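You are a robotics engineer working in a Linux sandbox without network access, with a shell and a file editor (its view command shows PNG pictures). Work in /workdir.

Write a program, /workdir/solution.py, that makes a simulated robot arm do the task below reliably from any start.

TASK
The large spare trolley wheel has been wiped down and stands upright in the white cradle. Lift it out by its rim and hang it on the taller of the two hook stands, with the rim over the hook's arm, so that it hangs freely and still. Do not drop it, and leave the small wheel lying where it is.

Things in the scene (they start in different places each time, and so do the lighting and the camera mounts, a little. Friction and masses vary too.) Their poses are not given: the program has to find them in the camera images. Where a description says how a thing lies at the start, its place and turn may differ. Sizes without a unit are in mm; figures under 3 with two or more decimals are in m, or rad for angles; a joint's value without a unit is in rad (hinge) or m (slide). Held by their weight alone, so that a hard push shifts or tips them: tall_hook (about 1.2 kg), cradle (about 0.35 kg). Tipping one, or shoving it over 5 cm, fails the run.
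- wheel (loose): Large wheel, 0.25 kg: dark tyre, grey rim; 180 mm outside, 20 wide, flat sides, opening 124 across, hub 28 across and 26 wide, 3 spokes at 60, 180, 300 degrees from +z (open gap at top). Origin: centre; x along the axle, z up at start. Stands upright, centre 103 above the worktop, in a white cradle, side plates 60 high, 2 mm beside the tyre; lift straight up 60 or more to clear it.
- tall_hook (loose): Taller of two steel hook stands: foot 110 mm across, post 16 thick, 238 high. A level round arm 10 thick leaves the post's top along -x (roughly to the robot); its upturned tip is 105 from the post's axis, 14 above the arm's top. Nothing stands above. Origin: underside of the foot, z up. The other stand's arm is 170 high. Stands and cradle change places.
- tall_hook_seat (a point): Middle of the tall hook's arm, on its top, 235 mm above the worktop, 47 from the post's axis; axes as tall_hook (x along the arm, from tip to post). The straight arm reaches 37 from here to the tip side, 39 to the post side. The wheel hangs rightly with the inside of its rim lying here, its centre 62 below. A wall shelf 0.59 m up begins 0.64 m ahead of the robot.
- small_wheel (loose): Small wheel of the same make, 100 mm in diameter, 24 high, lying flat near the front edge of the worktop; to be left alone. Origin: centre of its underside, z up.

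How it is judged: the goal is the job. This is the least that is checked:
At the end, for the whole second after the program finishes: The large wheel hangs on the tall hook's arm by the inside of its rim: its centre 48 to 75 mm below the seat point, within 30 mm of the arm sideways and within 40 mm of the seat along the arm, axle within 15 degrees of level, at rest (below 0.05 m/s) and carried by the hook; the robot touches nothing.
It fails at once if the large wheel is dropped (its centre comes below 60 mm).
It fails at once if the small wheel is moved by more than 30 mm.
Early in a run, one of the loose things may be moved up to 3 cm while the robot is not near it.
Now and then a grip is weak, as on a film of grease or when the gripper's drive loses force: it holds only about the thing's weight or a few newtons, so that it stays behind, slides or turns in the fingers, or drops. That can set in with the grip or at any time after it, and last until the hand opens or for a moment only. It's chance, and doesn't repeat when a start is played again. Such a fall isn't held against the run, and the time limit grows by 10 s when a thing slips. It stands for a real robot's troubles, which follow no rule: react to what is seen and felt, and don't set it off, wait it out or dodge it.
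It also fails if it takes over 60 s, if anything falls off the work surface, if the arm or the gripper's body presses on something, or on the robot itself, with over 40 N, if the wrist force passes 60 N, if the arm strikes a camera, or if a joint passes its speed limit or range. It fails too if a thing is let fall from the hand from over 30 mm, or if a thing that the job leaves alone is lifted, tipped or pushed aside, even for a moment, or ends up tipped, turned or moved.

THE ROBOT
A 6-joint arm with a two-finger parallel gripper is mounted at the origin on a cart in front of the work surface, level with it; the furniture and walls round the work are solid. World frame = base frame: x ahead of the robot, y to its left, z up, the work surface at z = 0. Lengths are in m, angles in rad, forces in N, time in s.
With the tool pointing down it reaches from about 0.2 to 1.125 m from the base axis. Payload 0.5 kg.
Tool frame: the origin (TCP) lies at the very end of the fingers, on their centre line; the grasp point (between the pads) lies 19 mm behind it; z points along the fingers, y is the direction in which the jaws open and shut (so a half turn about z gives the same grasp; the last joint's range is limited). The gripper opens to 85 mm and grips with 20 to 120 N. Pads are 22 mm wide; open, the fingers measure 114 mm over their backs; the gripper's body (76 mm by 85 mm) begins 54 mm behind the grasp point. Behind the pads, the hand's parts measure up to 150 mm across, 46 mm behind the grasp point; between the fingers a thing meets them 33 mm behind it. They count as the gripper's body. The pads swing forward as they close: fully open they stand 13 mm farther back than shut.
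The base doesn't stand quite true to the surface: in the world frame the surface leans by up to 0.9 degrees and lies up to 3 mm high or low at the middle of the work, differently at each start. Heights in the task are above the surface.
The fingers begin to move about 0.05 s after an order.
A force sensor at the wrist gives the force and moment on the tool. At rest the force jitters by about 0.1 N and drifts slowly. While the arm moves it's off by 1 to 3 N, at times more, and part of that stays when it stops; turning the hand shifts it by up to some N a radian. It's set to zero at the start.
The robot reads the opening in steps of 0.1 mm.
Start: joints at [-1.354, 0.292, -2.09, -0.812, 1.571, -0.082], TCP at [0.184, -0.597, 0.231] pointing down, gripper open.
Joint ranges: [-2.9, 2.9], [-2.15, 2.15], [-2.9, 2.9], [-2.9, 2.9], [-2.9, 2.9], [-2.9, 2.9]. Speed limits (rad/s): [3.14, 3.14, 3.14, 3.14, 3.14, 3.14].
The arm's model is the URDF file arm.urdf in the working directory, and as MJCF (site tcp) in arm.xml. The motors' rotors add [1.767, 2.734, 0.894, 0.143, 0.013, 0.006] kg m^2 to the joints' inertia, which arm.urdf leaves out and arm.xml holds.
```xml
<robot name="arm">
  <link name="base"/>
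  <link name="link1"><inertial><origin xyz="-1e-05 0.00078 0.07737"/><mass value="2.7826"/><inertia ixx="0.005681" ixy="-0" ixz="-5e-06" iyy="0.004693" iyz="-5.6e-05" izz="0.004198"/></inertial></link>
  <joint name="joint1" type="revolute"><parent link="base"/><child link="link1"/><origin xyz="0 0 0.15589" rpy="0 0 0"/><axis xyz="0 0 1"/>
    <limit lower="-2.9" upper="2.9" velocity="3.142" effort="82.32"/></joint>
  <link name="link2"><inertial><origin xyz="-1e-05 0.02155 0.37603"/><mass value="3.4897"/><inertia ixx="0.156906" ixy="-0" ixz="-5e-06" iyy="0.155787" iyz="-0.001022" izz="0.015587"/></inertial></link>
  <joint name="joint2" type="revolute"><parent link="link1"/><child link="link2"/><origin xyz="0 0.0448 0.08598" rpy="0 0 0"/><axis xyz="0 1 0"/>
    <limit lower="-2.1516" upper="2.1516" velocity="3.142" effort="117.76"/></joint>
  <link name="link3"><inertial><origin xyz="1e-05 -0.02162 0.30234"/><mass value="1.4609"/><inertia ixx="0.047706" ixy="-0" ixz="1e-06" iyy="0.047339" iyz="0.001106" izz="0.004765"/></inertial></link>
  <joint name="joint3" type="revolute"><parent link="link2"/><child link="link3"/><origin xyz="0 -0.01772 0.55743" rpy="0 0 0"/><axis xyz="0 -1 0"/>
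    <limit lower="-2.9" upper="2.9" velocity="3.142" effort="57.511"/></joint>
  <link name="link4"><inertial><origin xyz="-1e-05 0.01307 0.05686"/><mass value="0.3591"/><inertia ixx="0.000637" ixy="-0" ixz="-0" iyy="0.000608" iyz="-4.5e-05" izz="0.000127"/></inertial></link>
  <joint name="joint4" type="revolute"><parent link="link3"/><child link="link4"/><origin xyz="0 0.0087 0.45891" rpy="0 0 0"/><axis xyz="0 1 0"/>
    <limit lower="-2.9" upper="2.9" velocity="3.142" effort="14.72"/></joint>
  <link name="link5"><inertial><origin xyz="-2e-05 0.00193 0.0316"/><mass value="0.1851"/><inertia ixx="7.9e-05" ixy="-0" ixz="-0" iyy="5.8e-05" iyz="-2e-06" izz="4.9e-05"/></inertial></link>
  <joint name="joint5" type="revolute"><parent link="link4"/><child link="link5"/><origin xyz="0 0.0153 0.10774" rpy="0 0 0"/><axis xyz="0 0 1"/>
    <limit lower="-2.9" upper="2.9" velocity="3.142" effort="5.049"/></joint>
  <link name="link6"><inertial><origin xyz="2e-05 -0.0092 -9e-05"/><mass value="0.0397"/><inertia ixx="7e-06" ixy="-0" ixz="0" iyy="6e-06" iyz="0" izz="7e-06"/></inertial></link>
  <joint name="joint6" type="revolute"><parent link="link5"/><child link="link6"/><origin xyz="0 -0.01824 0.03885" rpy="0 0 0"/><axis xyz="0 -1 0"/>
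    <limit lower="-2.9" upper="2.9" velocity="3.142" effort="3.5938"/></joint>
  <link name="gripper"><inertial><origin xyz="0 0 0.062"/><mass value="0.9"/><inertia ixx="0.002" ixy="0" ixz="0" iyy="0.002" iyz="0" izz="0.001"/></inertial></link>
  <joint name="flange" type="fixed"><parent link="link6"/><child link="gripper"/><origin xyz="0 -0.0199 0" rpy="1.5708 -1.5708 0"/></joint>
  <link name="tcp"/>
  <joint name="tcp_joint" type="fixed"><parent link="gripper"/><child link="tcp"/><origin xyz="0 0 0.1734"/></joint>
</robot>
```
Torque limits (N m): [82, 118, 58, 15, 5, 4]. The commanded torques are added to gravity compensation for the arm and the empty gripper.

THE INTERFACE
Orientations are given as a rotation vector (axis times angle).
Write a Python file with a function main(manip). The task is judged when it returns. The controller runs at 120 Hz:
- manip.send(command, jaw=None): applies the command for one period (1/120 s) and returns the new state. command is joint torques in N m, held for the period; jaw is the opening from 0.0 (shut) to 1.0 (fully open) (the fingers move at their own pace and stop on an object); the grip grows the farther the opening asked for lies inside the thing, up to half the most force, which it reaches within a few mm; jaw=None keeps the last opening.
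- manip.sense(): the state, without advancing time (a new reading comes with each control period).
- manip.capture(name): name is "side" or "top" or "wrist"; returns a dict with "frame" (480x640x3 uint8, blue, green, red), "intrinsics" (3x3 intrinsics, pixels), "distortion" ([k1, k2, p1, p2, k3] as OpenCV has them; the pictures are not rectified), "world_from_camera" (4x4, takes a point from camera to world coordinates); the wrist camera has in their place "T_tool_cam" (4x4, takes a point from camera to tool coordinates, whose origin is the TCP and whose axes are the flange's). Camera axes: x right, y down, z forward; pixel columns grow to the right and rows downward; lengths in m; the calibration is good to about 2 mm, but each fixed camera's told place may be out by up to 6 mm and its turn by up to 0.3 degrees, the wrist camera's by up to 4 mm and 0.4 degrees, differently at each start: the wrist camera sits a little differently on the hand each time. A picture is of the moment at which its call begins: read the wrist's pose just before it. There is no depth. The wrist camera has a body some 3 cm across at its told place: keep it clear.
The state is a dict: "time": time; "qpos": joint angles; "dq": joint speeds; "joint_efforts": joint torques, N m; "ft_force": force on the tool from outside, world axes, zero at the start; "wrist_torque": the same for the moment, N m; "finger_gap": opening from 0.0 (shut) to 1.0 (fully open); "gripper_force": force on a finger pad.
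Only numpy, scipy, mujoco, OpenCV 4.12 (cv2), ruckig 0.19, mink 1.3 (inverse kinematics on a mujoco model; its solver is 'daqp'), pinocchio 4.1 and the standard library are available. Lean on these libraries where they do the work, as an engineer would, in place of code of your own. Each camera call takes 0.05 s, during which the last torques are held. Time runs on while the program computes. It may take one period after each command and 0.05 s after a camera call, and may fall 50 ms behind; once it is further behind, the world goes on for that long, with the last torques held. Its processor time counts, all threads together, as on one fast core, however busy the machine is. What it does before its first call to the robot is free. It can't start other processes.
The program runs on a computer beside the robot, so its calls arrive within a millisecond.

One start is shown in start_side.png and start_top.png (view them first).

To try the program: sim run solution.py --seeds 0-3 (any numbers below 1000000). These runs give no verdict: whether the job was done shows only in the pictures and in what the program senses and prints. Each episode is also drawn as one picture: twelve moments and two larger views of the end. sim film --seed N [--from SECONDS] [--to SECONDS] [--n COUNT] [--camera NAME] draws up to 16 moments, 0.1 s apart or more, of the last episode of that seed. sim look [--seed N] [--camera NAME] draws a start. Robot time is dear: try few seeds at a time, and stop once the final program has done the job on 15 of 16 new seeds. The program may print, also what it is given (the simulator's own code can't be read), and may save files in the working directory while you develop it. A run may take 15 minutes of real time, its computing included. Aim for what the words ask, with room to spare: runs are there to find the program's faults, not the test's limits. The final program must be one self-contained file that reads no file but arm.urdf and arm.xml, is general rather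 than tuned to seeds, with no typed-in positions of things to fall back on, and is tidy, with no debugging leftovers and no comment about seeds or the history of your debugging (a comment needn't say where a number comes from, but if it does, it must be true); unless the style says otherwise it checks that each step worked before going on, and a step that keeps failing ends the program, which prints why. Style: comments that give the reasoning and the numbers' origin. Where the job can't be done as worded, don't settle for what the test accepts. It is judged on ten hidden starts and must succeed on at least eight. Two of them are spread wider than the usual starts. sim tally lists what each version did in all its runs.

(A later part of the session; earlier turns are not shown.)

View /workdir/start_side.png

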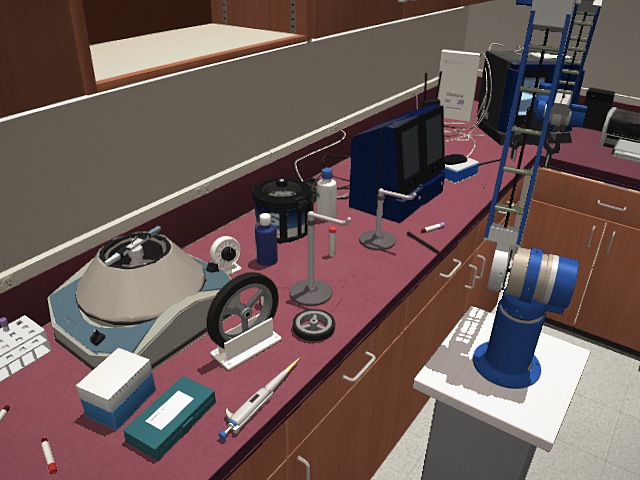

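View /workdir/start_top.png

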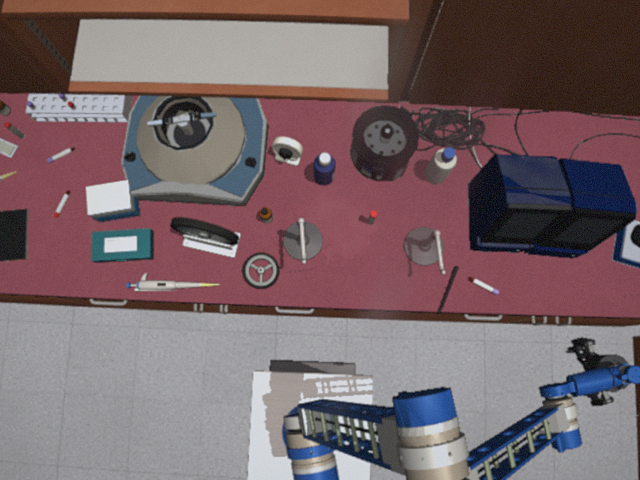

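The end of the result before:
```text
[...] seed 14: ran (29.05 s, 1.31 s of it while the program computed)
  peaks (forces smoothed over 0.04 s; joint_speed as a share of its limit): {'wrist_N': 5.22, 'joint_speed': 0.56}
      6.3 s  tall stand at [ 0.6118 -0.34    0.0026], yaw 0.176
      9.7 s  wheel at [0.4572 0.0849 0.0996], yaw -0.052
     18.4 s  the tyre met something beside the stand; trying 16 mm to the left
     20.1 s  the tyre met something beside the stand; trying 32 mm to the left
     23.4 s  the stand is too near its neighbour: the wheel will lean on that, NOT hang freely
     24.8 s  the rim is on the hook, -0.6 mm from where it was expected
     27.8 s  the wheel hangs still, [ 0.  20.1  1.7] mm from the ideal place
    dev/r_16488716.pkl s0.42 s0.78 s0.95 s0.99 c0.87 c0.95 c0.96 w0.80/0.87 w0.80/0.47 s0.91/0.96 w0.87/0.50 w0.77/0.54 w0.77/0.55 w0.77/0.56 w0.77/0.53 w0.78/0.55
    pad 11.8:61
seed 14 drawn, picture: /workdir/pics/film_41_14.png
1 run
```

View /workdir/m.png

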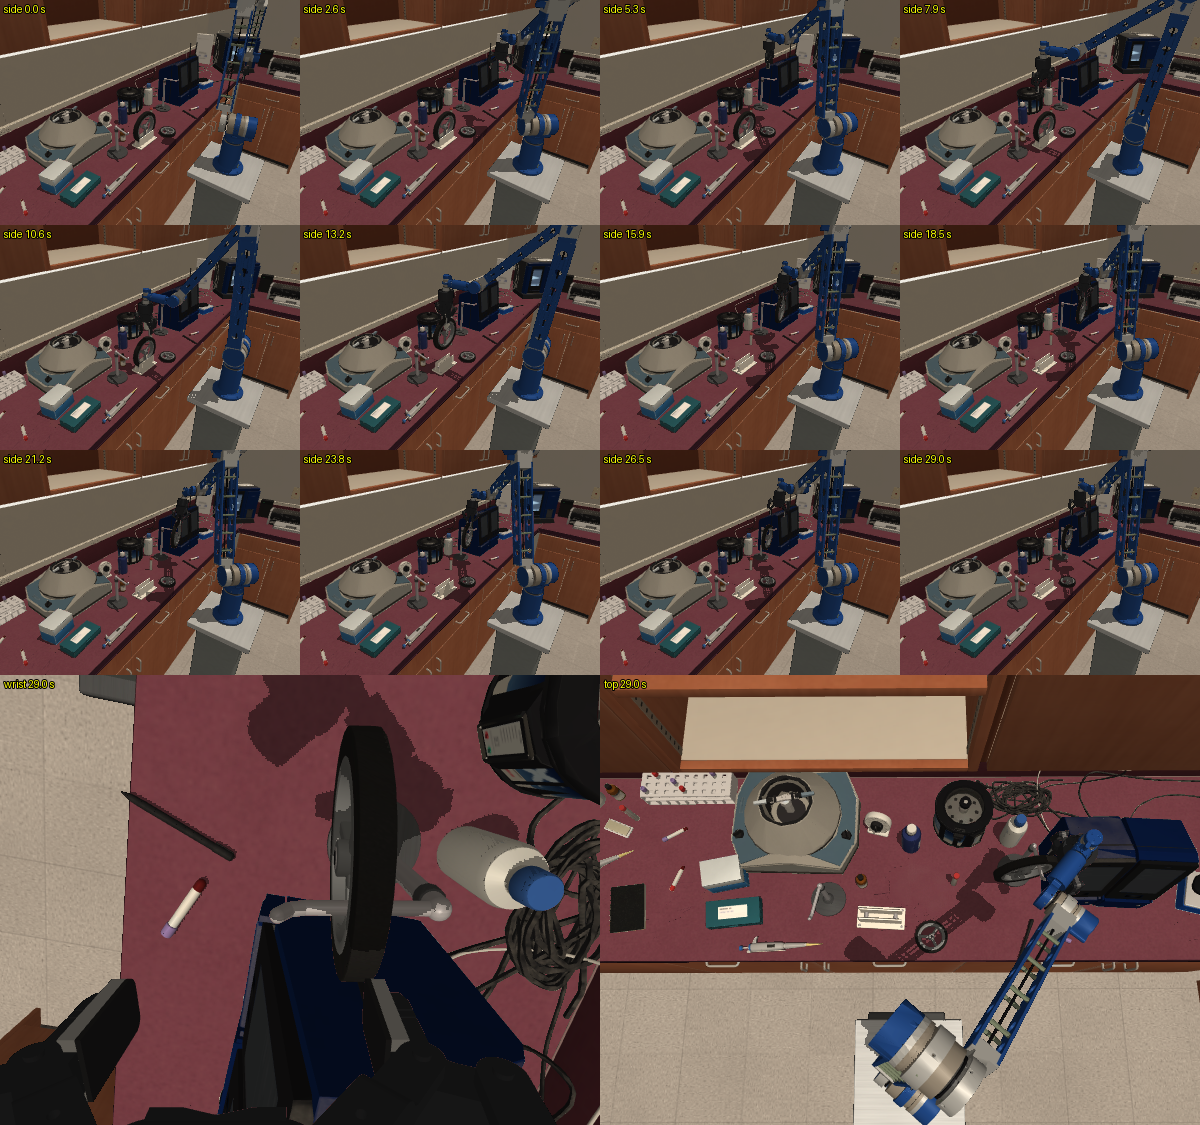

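```bash
cd /workdir; cat > dev/fa.py <<'E'

_n=[0];_me=Job.measure
def _m(self,name,o,p,d,v):
    if name=='wheel':
        self.flip=-np.pi;self.undersides=CARRY_HEIGHTS[2:];_n[0]+=1
        r=_me(self,name,o,p,d,v)
        if _n[0]==1:raise Setback('injected')
        return r
    return _me(self,name,o,p,d,v)
Job.measure=_m
E
cat > dev/fb.py <<'E'

_n=[0];_li=Job.lift;_se=Job.seat
def _l(self,pose,m):
    _n[0]+=1
    if _n[0]==1:
        self.arm.set_gap(.026);self.carry(shifted(self.wheel,.03*Z),.1);self.arm.jaw=0;m=False
    return _li(self,pose,m)
def _s(self):
    self.arm.jaw=.3;self.arm.hold(.3);self.arm.jaw=0;return _se(self)
Job.lift=_l;Job.seat=_s
E
cat solution.py dev/fa.py dev/tail.py > fault_a.py; cat solution.py dev/fb.py dev/tail.py > fault_b.py; sim run fault_a.py --seeds 3; sim run fault_b.py --seeds 2
```

```text
seed 3: ran (36.98 s, 2.52 s of it while the program computed)
  peaks (forces smoothed over 0.04 s; joint_speed as a share of its limit): {'wrist_N': 6.75, 'joint_speed': 0.56}
  printed:
      6.0 s  tall stand at [ 0.4268 -0.2423 -0.0044], yaw 0.041
      9.0 s  wheel at [ 0.5229 -0.0254  0.0987], yaw 0.217
      9.0 s  setback: injected
     18.2 s  tall stand at [ 0.4267 -0.2423 -0.0052], yaw 0.045
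     21.2 s  wheel at [ 0.523  -0.0254  0.0976], yaw 0.219
     32.7 s  the rim is on the hook, -0.8 mm from where it was expected
     35.7 s  the wheel hangs still, [ 1.7  0.2 -1.3] mm from the ideal place
    dev/r_16552291.pkl s0.85 s0.84 s0.80 s1.00 c0.86 c0.92 c0.93 s0.87 s1.00 s0.73 s0.65 c1.00 c0.93 c0.42 c0.52 c0.34
    pad 23.2:61
seed 3 drawn, picture: /workdir/pics/film_42_3.png
1 run
seed 2: ran (30.47 s, 1.7 s of it while the program computed)
  peaks (forces smoothed over 0.04 s; joint_speed as a share of its limit): {'wrist_N': 6.35, 'joint_speed': 0.56}
  printed:
      6.5 s  tall stand at [ 0.5599 -0.0279 -0.0022], yaw -0.206
      9.9 s  wheel at [0.4168 0.1967 0.1002], yaw -0.490
     13.2 s  setback: the wheel slipped out of the fingers
     17.8 s  wheel at [0.417  0.1968 0.0993], yaw -0.491
     26.2 s  setback: the wheel is not seen in the hand
     29.2 s  the wheel hangs still, [-2.2  0.8 -1.5] mm from the ideal place
    dev/r_16595806.pkl s0.87 s0.83 s0.91 s0.83 c0.93 c0.91 c0.96 c0.91 c0.89 c0.96 w0.85/0.84 w0.76/0.89 s0.93/0.79 w0.72/0.85 w0.89/0.90 w0.89/0.90
    pad 12.0:61 13.0:0 19.9:30 20.0:61 26.0:0
seed 2 drawn, picture: /workdir/pics/film_43_2.png
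1 run
```

```bash
cd /workdir; python -c "
import cv2,numpy as np
cv2.imwrite('m.png',np.hstack([cv2.imread('pics/film_42_3.png'),cv2.imread('pics/film_43_2.png')]))"; sed -n '/^# -* the job/,$p' solution.py; awk 'length>120' solution.py; python -m pyflakes solution.py
```

View /workdir/m.png

```text
# ------------------------------------------------------------------------- the job

# Hand height for empty travel: 70 mm above the tall hook's tip, with the wrist still
# below the shelf.
TRAVEL_Z = 0.32
# Heights for the carried wheel's underside: above the cradle and the bench's small
# bottles (some 0.1 m in the pictures), above the short stand, above the tall one.
CARRY_HEIGHTS = (0.125, 0.24, 0.275)
ATTEMPTS = 5


def stand_points(pose, height):
    """Points along a stand's post and arm."""
    return apply(pose, np.vstack([np.linspace(0 * Z, height * Z, 12),
                                  np.linspace(height * Z, [TIP_X, 0, height + TIP_RISE], 8)]))


def clearance(start, end, points):
    """Least distance from points to the wheel, and the hand above it, between two poses."""
    least = np.inf
    for u in np.linspace(0, 1, 25):
        pose = pose_of((1 - u) * start[:3, 3] + u * end[:3, 3], turn(Z, (1 - u) * yaw_of(start) + u * yaw_of(end)))
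        x, y, z = apply(np.linalg.inv(pose), points).T
        radial = np.maximum(np.hypot(y, np.minimum(z, 0)) - WHEEL_R, 0)
        least = min(least, np.hypot(np.maximum(np.abs(x) - HALF_WIDTH, 0), radial).min())
    return least


class Job:
    def __init__(self, manip):
        self.arm = Arm(manip)
        self.eyes = Eyes(self.arm)
        self.wrist_mount = self.eyes.take("wrist").mount
        # Poses in the world: the stands, the wheel where it was last known, and in its cradle.
        self.tall = self.short = self.wheel = self.cradled = None
        self.held = None  # The wheel's pose in the hand, while it is there.
        self.flip = 0.0   # Which way round the hand grips.
        self.aside = 0.0  # How far to the hook's left the wheel is threaded on.
        self.undersides = CARRY_HEIGHTS
        self.home = self.arm.hand  # Out of the fixed cameras' way.

    def say(self, text):
        print(f"{self.arm.state['time']:5.1f} s  {text}")

    def hung(self, x=SEAT_X, rise=0.0, aside=0.0):
        """The wheel's pose with its rim `rise` above the hook's arm, at `x` along it.

        Set `aside`, the wheel is also rolled, so that the spoke stays out of the arm's way.
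        """
        drop = ARM_R + np.sqrt((OPENING_R - ARM_R) ** 2 - aside ** 2)
        return pose_of(apply(self.tall, [x, aside, TALL_Z]) + (rise - drop) * Z,
                       turn(Z, yaw_of(self.tall)) @ turn(X, 0.7 * aside / (OPENING_R - ARM_R)))

    def by_hook(self):
        """The wheel's last known place in the stand's frame."""
        return apply(np.linalg.inv(self.tall), self.wheel[:3, 3])

    def near_hook(self):
        x, y, z = self.by_hook()
        return THREAD_X - 0.05 < x < 0 and abs(y) < 0.05 and CRADLED_Z + 0.04 < z < TALL_Z

    # -- measuring

    def aim(self, point, yaw, tilt, distance):
        """The hand pose that shows `point` to the wrist camera, above the fingers."""
        rotation = hand_down(yaw) @ turn(Y, -tilt)
        sight = apply(self.wrist_mount, distance * np.array([0, -0.1, 1]))
        pose = pose_of(point - rotation @ sight, rotation)
        # For a thing far back the hand stays short, out from under the shelf.
        wrist_x = apply(pose, -WRIST_LENGTH * Z)[0]
        return shifted(pose, min(SHELF_X - WRIST_R - 0.005 - wrist_x, 0) * X)

    def measure(self, name, outline, pose, doubt, viewpoints):
        """Measure a thing from hand poses given as functions of its latest pose."""
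        for _ in range(3):
            sightings = []
            for viewpoint in viewpoints:
                self.arm.move(viewpoint(pose))
                self.arm.hold(0.1)
                view = self.eyes.take("wrist")
                # The search covers a rough pose's error and a move of 30 mm since.
                found = sweep([view], outline, pose, (0.048, 0.048, 0), 0.25)
                fitted, seen = settle([view], outline, found, doubt)
                if seen[0].share(fitted) > GOOD_SHARE:  # Else something stands in the way.
                    pose, sightings = found, sightings + seen
            if len(sightings) < 2:
                raise Setback(f"the wrist camera does not find the {name}")
            # The side camera is tied to the same thing, so that it can watch the wheel later.
            side = self.eyes.take("side")
            fitted, seen = settle([side], outline, sweep([side], outline, pose, (0.012, 0.012, 0), 0), doubt)
            if seen[0].share(fitted) > GOOD_SHARE:
                sightings += seen
            measured = self.eyes.adjust(pose, doubt, sightings)
            if measured is not None:
                self.say(f"{name} at {measured[:3, 3].round(4)}, yaw {yaw_of(measured):.3f}")
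                return measured
            self.say(f"the pictures of the {name} disagree, as when it is moved; measuring again")
            viewpoints = viewpoints[::-1]
        raise Setback(f"the pictures of the {name} keep disagreeing")

    def measure_stand(self, rough):
        # From the right, from above and from the left: turning and tilting the hand
        # tells the camera's place on it apart from the stand's place. A heading between
        # the stand's and the arm's own keeps the last joint off its stops.
        def viewpoint(yaw, tilt):
            return lambda stand: self.aim(apply(stand, [-0.04, 0, 0.19]),
                                          (yaw_of(stand) + bearing(stand)) / 2 + yaw, tilt, 0.28)
        self.tall = self.measure("tall stand", stand_outline, rough, STAND_DOUBT,
                                 [viewpoint(-np.pi, 0.35), viewpoint(-np.pi / 2, 0), viewpoint(0, 0.35)])

    def measure_wheel(self):
        # The last joint stands at twist - pi/2 with the camera on the left and at
        # twist + pi/2 with it on the right. The left is taken if the range allows,
        # because the camera then has a free view of the hook past the wheel.
        twists = [bearing(pose) - yaw_of(pose) for pose in (self.wheel @ pose_of(-0.1 * X), self.hung(THREAD_X))]
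        self.flip = 0.0 if min(twists) > -1.08 or -min(twists) < max(twists) else -np.pi

        # One view of each face; the second is with the hand turned as it will grip.
        def back(wheel):
            return self.aim(apply(wheel, 0.03 * Z), yaw_of(wheel) - np.pi / 2, 0, 0.34)

        def front(wheel):
            return self.aim(apply(wheel, [-0.08, 0, 0.03]), yaw_of(wheel) + self.flip, 0, 0.34)
        self.wheel = self.cradled = self.measure("wheel", cradled_outline, self.wheel, WHEEL_DOUBT, [back, front])

    def check_hold(self):
        """Measure how the wheel sits in the hand; returns the pictures used."""
        self.arm.hold(0.1)
        expected = self.arm.hand @ self.held
        # The wrist camera sees the wheel edge-on; the side camera adds its height.
        views = [self.eyes.take("wrist"), self.eyes.take("side")]
        pose = sweep(views, wheel_outline, expected, (0, 0.024, 0.024), 0)
        pose, seen = settle(views, wheel_outline, pose, HELD_DOUBT)
        if self.lost(self.arm.state) or max(s.share(pose) for s in seen) < GOOD_SHARE:
            raise Setback("the wheel is not seen in the hand")
        shift = np.linalg.norm((pose - expected)[:3, 3])
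        if shift > 0.004:
            self.say(f"the wheel has shifted {1000 * shift:.0f} mm in the fingers; allowing for it")
        self.wheel, self.held = pose, np.linalg.inv(views[0].carrier) @ pose
        return views

    def check_stand(self, views):
        """Look at the stand again: it may have been moved while the hand was away."""
        pose = sweep(views, stand_outline, self.tall, (0.04, 0.04, 0), 0.25)
        pose, seen = settle(views, stand_outline, pose, np.array([0.005, 0.005, 0.0005, 0.001, 0.001, 0.05]))
        if max(s.share(pose) for s in seen) < GOOD_SHARE:
            raise Setback("the hook is not seen before the wheel")
        moved = np.linalg.norm(apply(pose - self.tall, [SEAT_X, 0, TALL_Z]))
        if moved > 0.002:  # Below that, the first measurement with its three views is the better.
            self.say(f"the hook is {1000 * moved:.0f} mm from where it was")
            self.tall = pose

    def hangs_on_hook(self):
        """Watch from a little in front of the hook; True once the wheel hangs there still."""
        seat = self.hung()
        self.arm.move(at_height(seat @ pose_of(-0.06 * X, hand_down(self.flip)), TRAVEL_Z), 0.2)
        self.arm.hold(0.1)
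        track, unseen, give_up = [], 0, self.arm.state["time"] + 15
        while self.arm.state["time"] < give_up:
            views = [self.eyes.take("wrist"), self.eyes.take("side")]
            pose = sweep(views[:1], wheel_outline, seat, (0.036, 0.036, 0), 0.3)
            pose, seen = settle(views, wheel_outline, pose, WHEEL_DOUBT)
            offset = apply(np.linalg.inv(seat), pose[:3, 3])
            self.arm.hold(0.05)
            if seen[0].share(pose) < GOOD_SHARE or (np.abs(offset) > [0.035, 0.025, 0.01]).any():
                track, unseen = [], unseen + 1
                if unseen == 8:  # A swinging wheel would have come by in this time.
                    return False
                continue
            # Six looks span a whole swing (about 0.75 s, from the wheel's size), and a
            # swing of 3 mm from end to end peaks at 0.013 m/s.
            track, unseen = track[-5:] + [offset], 0
            if len(track) == 6 and np.ptp(track, axis=0)[:2].max() < 0.003:
                self.say(f"the wheel hangs still, {(1000 * offset).round(1)} mm from the ideal place")
                return True
        raise Hopeless("the wheel hangs on the hook but does not come to rest")

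    # -- handling

    @staticmethod
    def lost(state):
        """The fingers have shut further than the wheel's width allows."""
        return state["finger_gap"] * FULL_GAP < 2 * HALF_WIDTH - 0.004

    @staticmethod
    def weak(state):
        """The pads have lost a third of their 60 N."""
        return state["gripper_force"] < 40

    def carry(self, wheel, speed, ramp=0.3, until=None):
        """Move the held wheel straight to a pose. Returns True if `until(state)` stopped it.

        The ramps keep accelerations under a tenth of gravity: the grip has little more
        than the wheel's weight to bear.
        """
        try:
            stopped = self.arm.move(wheel @ np.linalg.inv(self.held), speed, ramp,
                                    lambda state: self.lost(state) or (until is not None and until(state)))
        finally:
            self.wheel = self.arm.hand @ self.held
        if self.lost(self.arm.state):
            raise Setback("the wheel slipped out of the fingers")
        return stopped

    def feel(self, wheel, speed, limit):
        """Carry the wheel to a pose. Returns True if a force over `limit` stopped it."""
        force, _ = self.arm.hold(0.1)
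        return self.carry(wheel, speed, 0.04 + 2.5 * speed,
                          lambda state: np.linalg.norm(state["ft_force"] - force) > limit)

    def release(self):
        """Open and rise. At 10 mm each side the fingers stay clear of the hook's post and tip."""
        self.arm.set_gap(max(self.arm.gap, 0.04))
        self.held = None
        self.arm.move(at_height(self.arm.hand, max(TRAVEL_Z, self.arm.hand[2, 3])), 0.15)
        self.arm.jaw = 1.0

    def grip(self):
        # The hand takes on the wheel's lean, so that closing does not lever the cradle.
        axle = self.wheel[:3, 0]
        upward = unit(Z - axle * axle[2])
        self.wheel = self.cradled = pose_of(self.wheel[:3, 3], np.c_[axle, np.cross(upward, axle), upward])
        grasp = self.wheel @ pose_of(GRIP_R * Z, hand_down(self.flip))
        self.arm.jaw = 0.06 / FULL_GAP
        self.arm.move(shifted(grasp, 0.05 * Z), 0.3)
        force, _ = self.arm.hold(0.05)
        if self.arm.move(grasp, 0.1, 0.15, until=lambda state: state["ft_force"][2] - force[2] > 6):
            raise Setback("the fingers met something on the way down")
        self.arm.hold(0.1)
        self.arm.set_gap(0.0)
        if abs(self.arm.gap - 2 * HALF_WIDTH) > 0.004:
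            raise Setback(f"the fingers closed to {1000 * self.arm.gap:.1f} mm, not on the rim")
        self.held = np.linalg.inv(grasp) @ self.wheel

    def lift(self, pose, may_regrip):
        """Lift straight out. If the grip weakens or slides here, set the wheel back instead."""
        depth = self.held[2, 3]
        if self.carry(pose, 0.15, until=self.weak if may_regrip else None):
            trouble = "the grip went weak"
        else:
            self.check_hold()
            if not may_regrip or self.held[2, 3] - depth < 0.008:
                return
            trouble = "the wheel slid in the fingers"
        self.feel(self.cradled, 0.05, 4)
        # The plates' tops would stop the wheel 47 mm high; a slide accounts for 24 at most.
        if self.wheel[2, 3] - self.cradled[2, 3] > 0.03:
            self.say(f"{trouble}, but the wheel will not go back into the cradle; going on")
            return self.lift(pose, False)
        self.say(f"{trouble}, so the wheel is set back into the cradle and gripped anew")
        self.release()

    def route(self):
        """The lowest way from above the cradle to before the hook that clears both stands."""
        goal = self.hung(THREAD_X, THREAD_RISE)
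        # The short stand is known only roughly, and may have been moved by 30 mm.
        stands = [(stand_points(self.tall, TALL_Z), 0.02), (stand_points(self.short, SHORT_Z), 0.05)]
        # Straight there, or round a corner beside the goal, between the robot's base and the stands.
        aside = apply(np.linalg.inv(goal), self.wheel[:3, 3])[1]
        corners = [[]] + [[within_x(goal @ pose_of(y * Y), 0.24, goal[0, 3] + 0.02)]
                          for y in (np.clip(aside, -0.12, 0.12), aside)]
        # Only the lowest height leaves the wrist below the shelf: for more, come out first.
        out = within_x(self.wheel, 0, SHELF_X - WRIST_R - 0.01)
        for underside, corner in itertools.product(self.undersides, corners):
            way = [at_height(pose, underside + WHEEL_R) for pose in [self.wheel, *corner, goal]]
            if underside > CARRY_HEIGHTS[0] and out[0, 3] < self.wheel[0, 3]:
                way[:1] = [at_height(self.wheel, CARRY_HEIGHTS[0] + WHEEL_R),
                           at_height(out, CARRY_HEIGHTS[0] + WHEEL_R), at_height(out, underside + WHEEL_R)]
            if all(clearance(a, b, points) > margin for a, b in zip(way, way[1:]) for points, margin in stands):
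                return way + [goal]
        raise Hopeless("there is no clear way to the hook")

    def thread(self):
        """From before the hook, pass the gap between the spokes over its tip."""
        self.check_stand(self.check_hold())
        while True:
            start = self.hung(THREAD_X, THREAD_RISE, self.aside)
            self.carry(start, 0.1, 0.15)
            before = self.arm.hold(0.1)
            # Moving this slowly, the force reading wanders by about 1 N.
            if not self.feel(self.hung(SEAT_X, THREAD_RISE, self.aside), 0.07, 3):
                return
            # The moment about the upright through the sensor, which is at the flange,
            # tells how far to the left of its centre the wheel was touched.
            force, moment = self.arm.hold(0.25) - before
            sensor = apply(self.arm.hand, -FLANGE_LENGTH * Z) - self.wheel[:3, 3]
            lever = moment[2] / max(-force @ self.tall[:3, 0], 1) + sensor @ self.tall[:3, 1]
            if abs(lever) < 0.035:
                raise Setback("the wheel met the hook while being threaded on")
            self.carry(start, 0.1, 0.15)
            # At 32 mm only some 5 mm are left between the arm and a spoke, so no further.
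            self.aside -= 0.016 * np.sign(lever)
            if abs(self.aside) > 0.033:
                raise Hopeless("something beside the stand leaves no room for the wheel")
            self.say(f"the tyre met something beside the stand; trying {1000 * self.aside:.0f} mm to the left")

    def seat(self):
        """Lower the threaded wheel onto the arm and let go."""
        self.check_hold()
        aside = 0.0
        if not self.aside:
            self.carry(self.hung(SEAT_X, 0.006), 0.06, 0.15)
        elif self.feel(self.hung(SEAT_X, 0.006), 0.015, 2):
            aside = self.by_hook()[1] + 0.002 * np.sign(self.aside)
            self.say("the stand is too near its neighbour: the wheel will lean on that, NOT hang freely")
            self.carry(self.hung(SEAT_X, 0.006, aside), 0.03, 0.15)
        # Lower until the hook has taken most of the wheel's 2.5 N: a weak grip gives no more.
        if not self.feel(self.hung(SEAT_X, -0.008, aside), 0.012, 2):
            raise Setback("the rim did not meet the hook's arm")
        above = (self.wheel - self.hung(aside=aside))[2, 3]
        self.say(f"the rim is on the hook, {1000 * above:.1f} mm from where it was expected")
        self.release()

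    # -- the whole

    def survey(self):
        """Find the things with the fixed cameras, then measure the tall stand."""
        # The way between home and the work passes in front of the bench's apparatus.
        gateway = pose_of([0.28, self.home[1, 3] / 2, TRAVEL_Z + 0.02], self.home[:3, :3])
        if np.linalg.norm((self.arm.hand - self.home)[:3, 3]) > 0.05:
            # Half the turn first, so that the last joint unwinds the way it came.
            self.arm.move(pose_of([0.35, 0, TRAVEL_Z + 0.02], hand_down(-np.pi / 2)), 0.5)
            self.arm.move(gateway, 0.5)
            self.arm.move(self.home, 0.5)
        shaded = self.eyes.survey()
        tall, self.short = find_stands(shaded)
        wheel = find_cradled_wheel(shaded)
        if wheel is None:
            raise Hopeless("the wheel is not seen standing; if it lies flat, this grip cannot take it")
        self.arm.move(gateway, 0.5)
        self.measure_stand(tall)
        self.wheel = wheel

    def attempt(self, may_regrip):
        """Take the job on from wherever it stands to its end, or raise a Setback."""
        if self.wheel is None:
            self.survey()
        if not self.near_hook():
            while self.held is None:
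                self.measure_wheel()
                above_cradle = self.route()[0]
                self.grip()
                self.lift(above_cradle, may_regrip)
                may_regrip = False
            for pose in self.route():
                self.carry(pose, 0.25)
        if self.held is not None:
            self.thread()
            self.seat()
        if not self.hangs_on_hook():
            raise Setback("the wheel is not on the hook")

    def regroup(self):
        """After a setback, get to where `attempt` can begin again."""
        if self.held is None:
            self.release()
            self.wheel = None
        elif self.lost(self.arm.state):
            # The wheel may have stayed in the cradle or dropped onto the hook; else it is sought.
            self.release()
            if np.linalg.norm((self.wheel - self.cradled)[:2, 3]) < 0.02:
                self.wheel = self.cradled
            elif not self.near_hook():
                self.wheel = None
        elif self.near_hook():
            for x in (self.by_hook()[0], THREAD_X):
                self.carry(self.hung(x, THREAD_RISE, self.aside), 0.06)
        else:
            self.undersides = CARRY_HEIGHTS[1:]  # Over whatever was in the way.

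    def run(self):
        for count in range(ATTEMPTS):
            try:
                if count:
                    self.regroup()
                return self.attempt(may_regrip=count < 2)
            except Setback as setback:
                self.say(f"setback: {setback}")
        raise Hopeless(f"{ATTEMPTS} attempts have failed")


def main(manip):
    job = Job(manip)
    try:
        job.run()
    except Hopeless as reason:
        job.say(f"giving up: {reason}")
```

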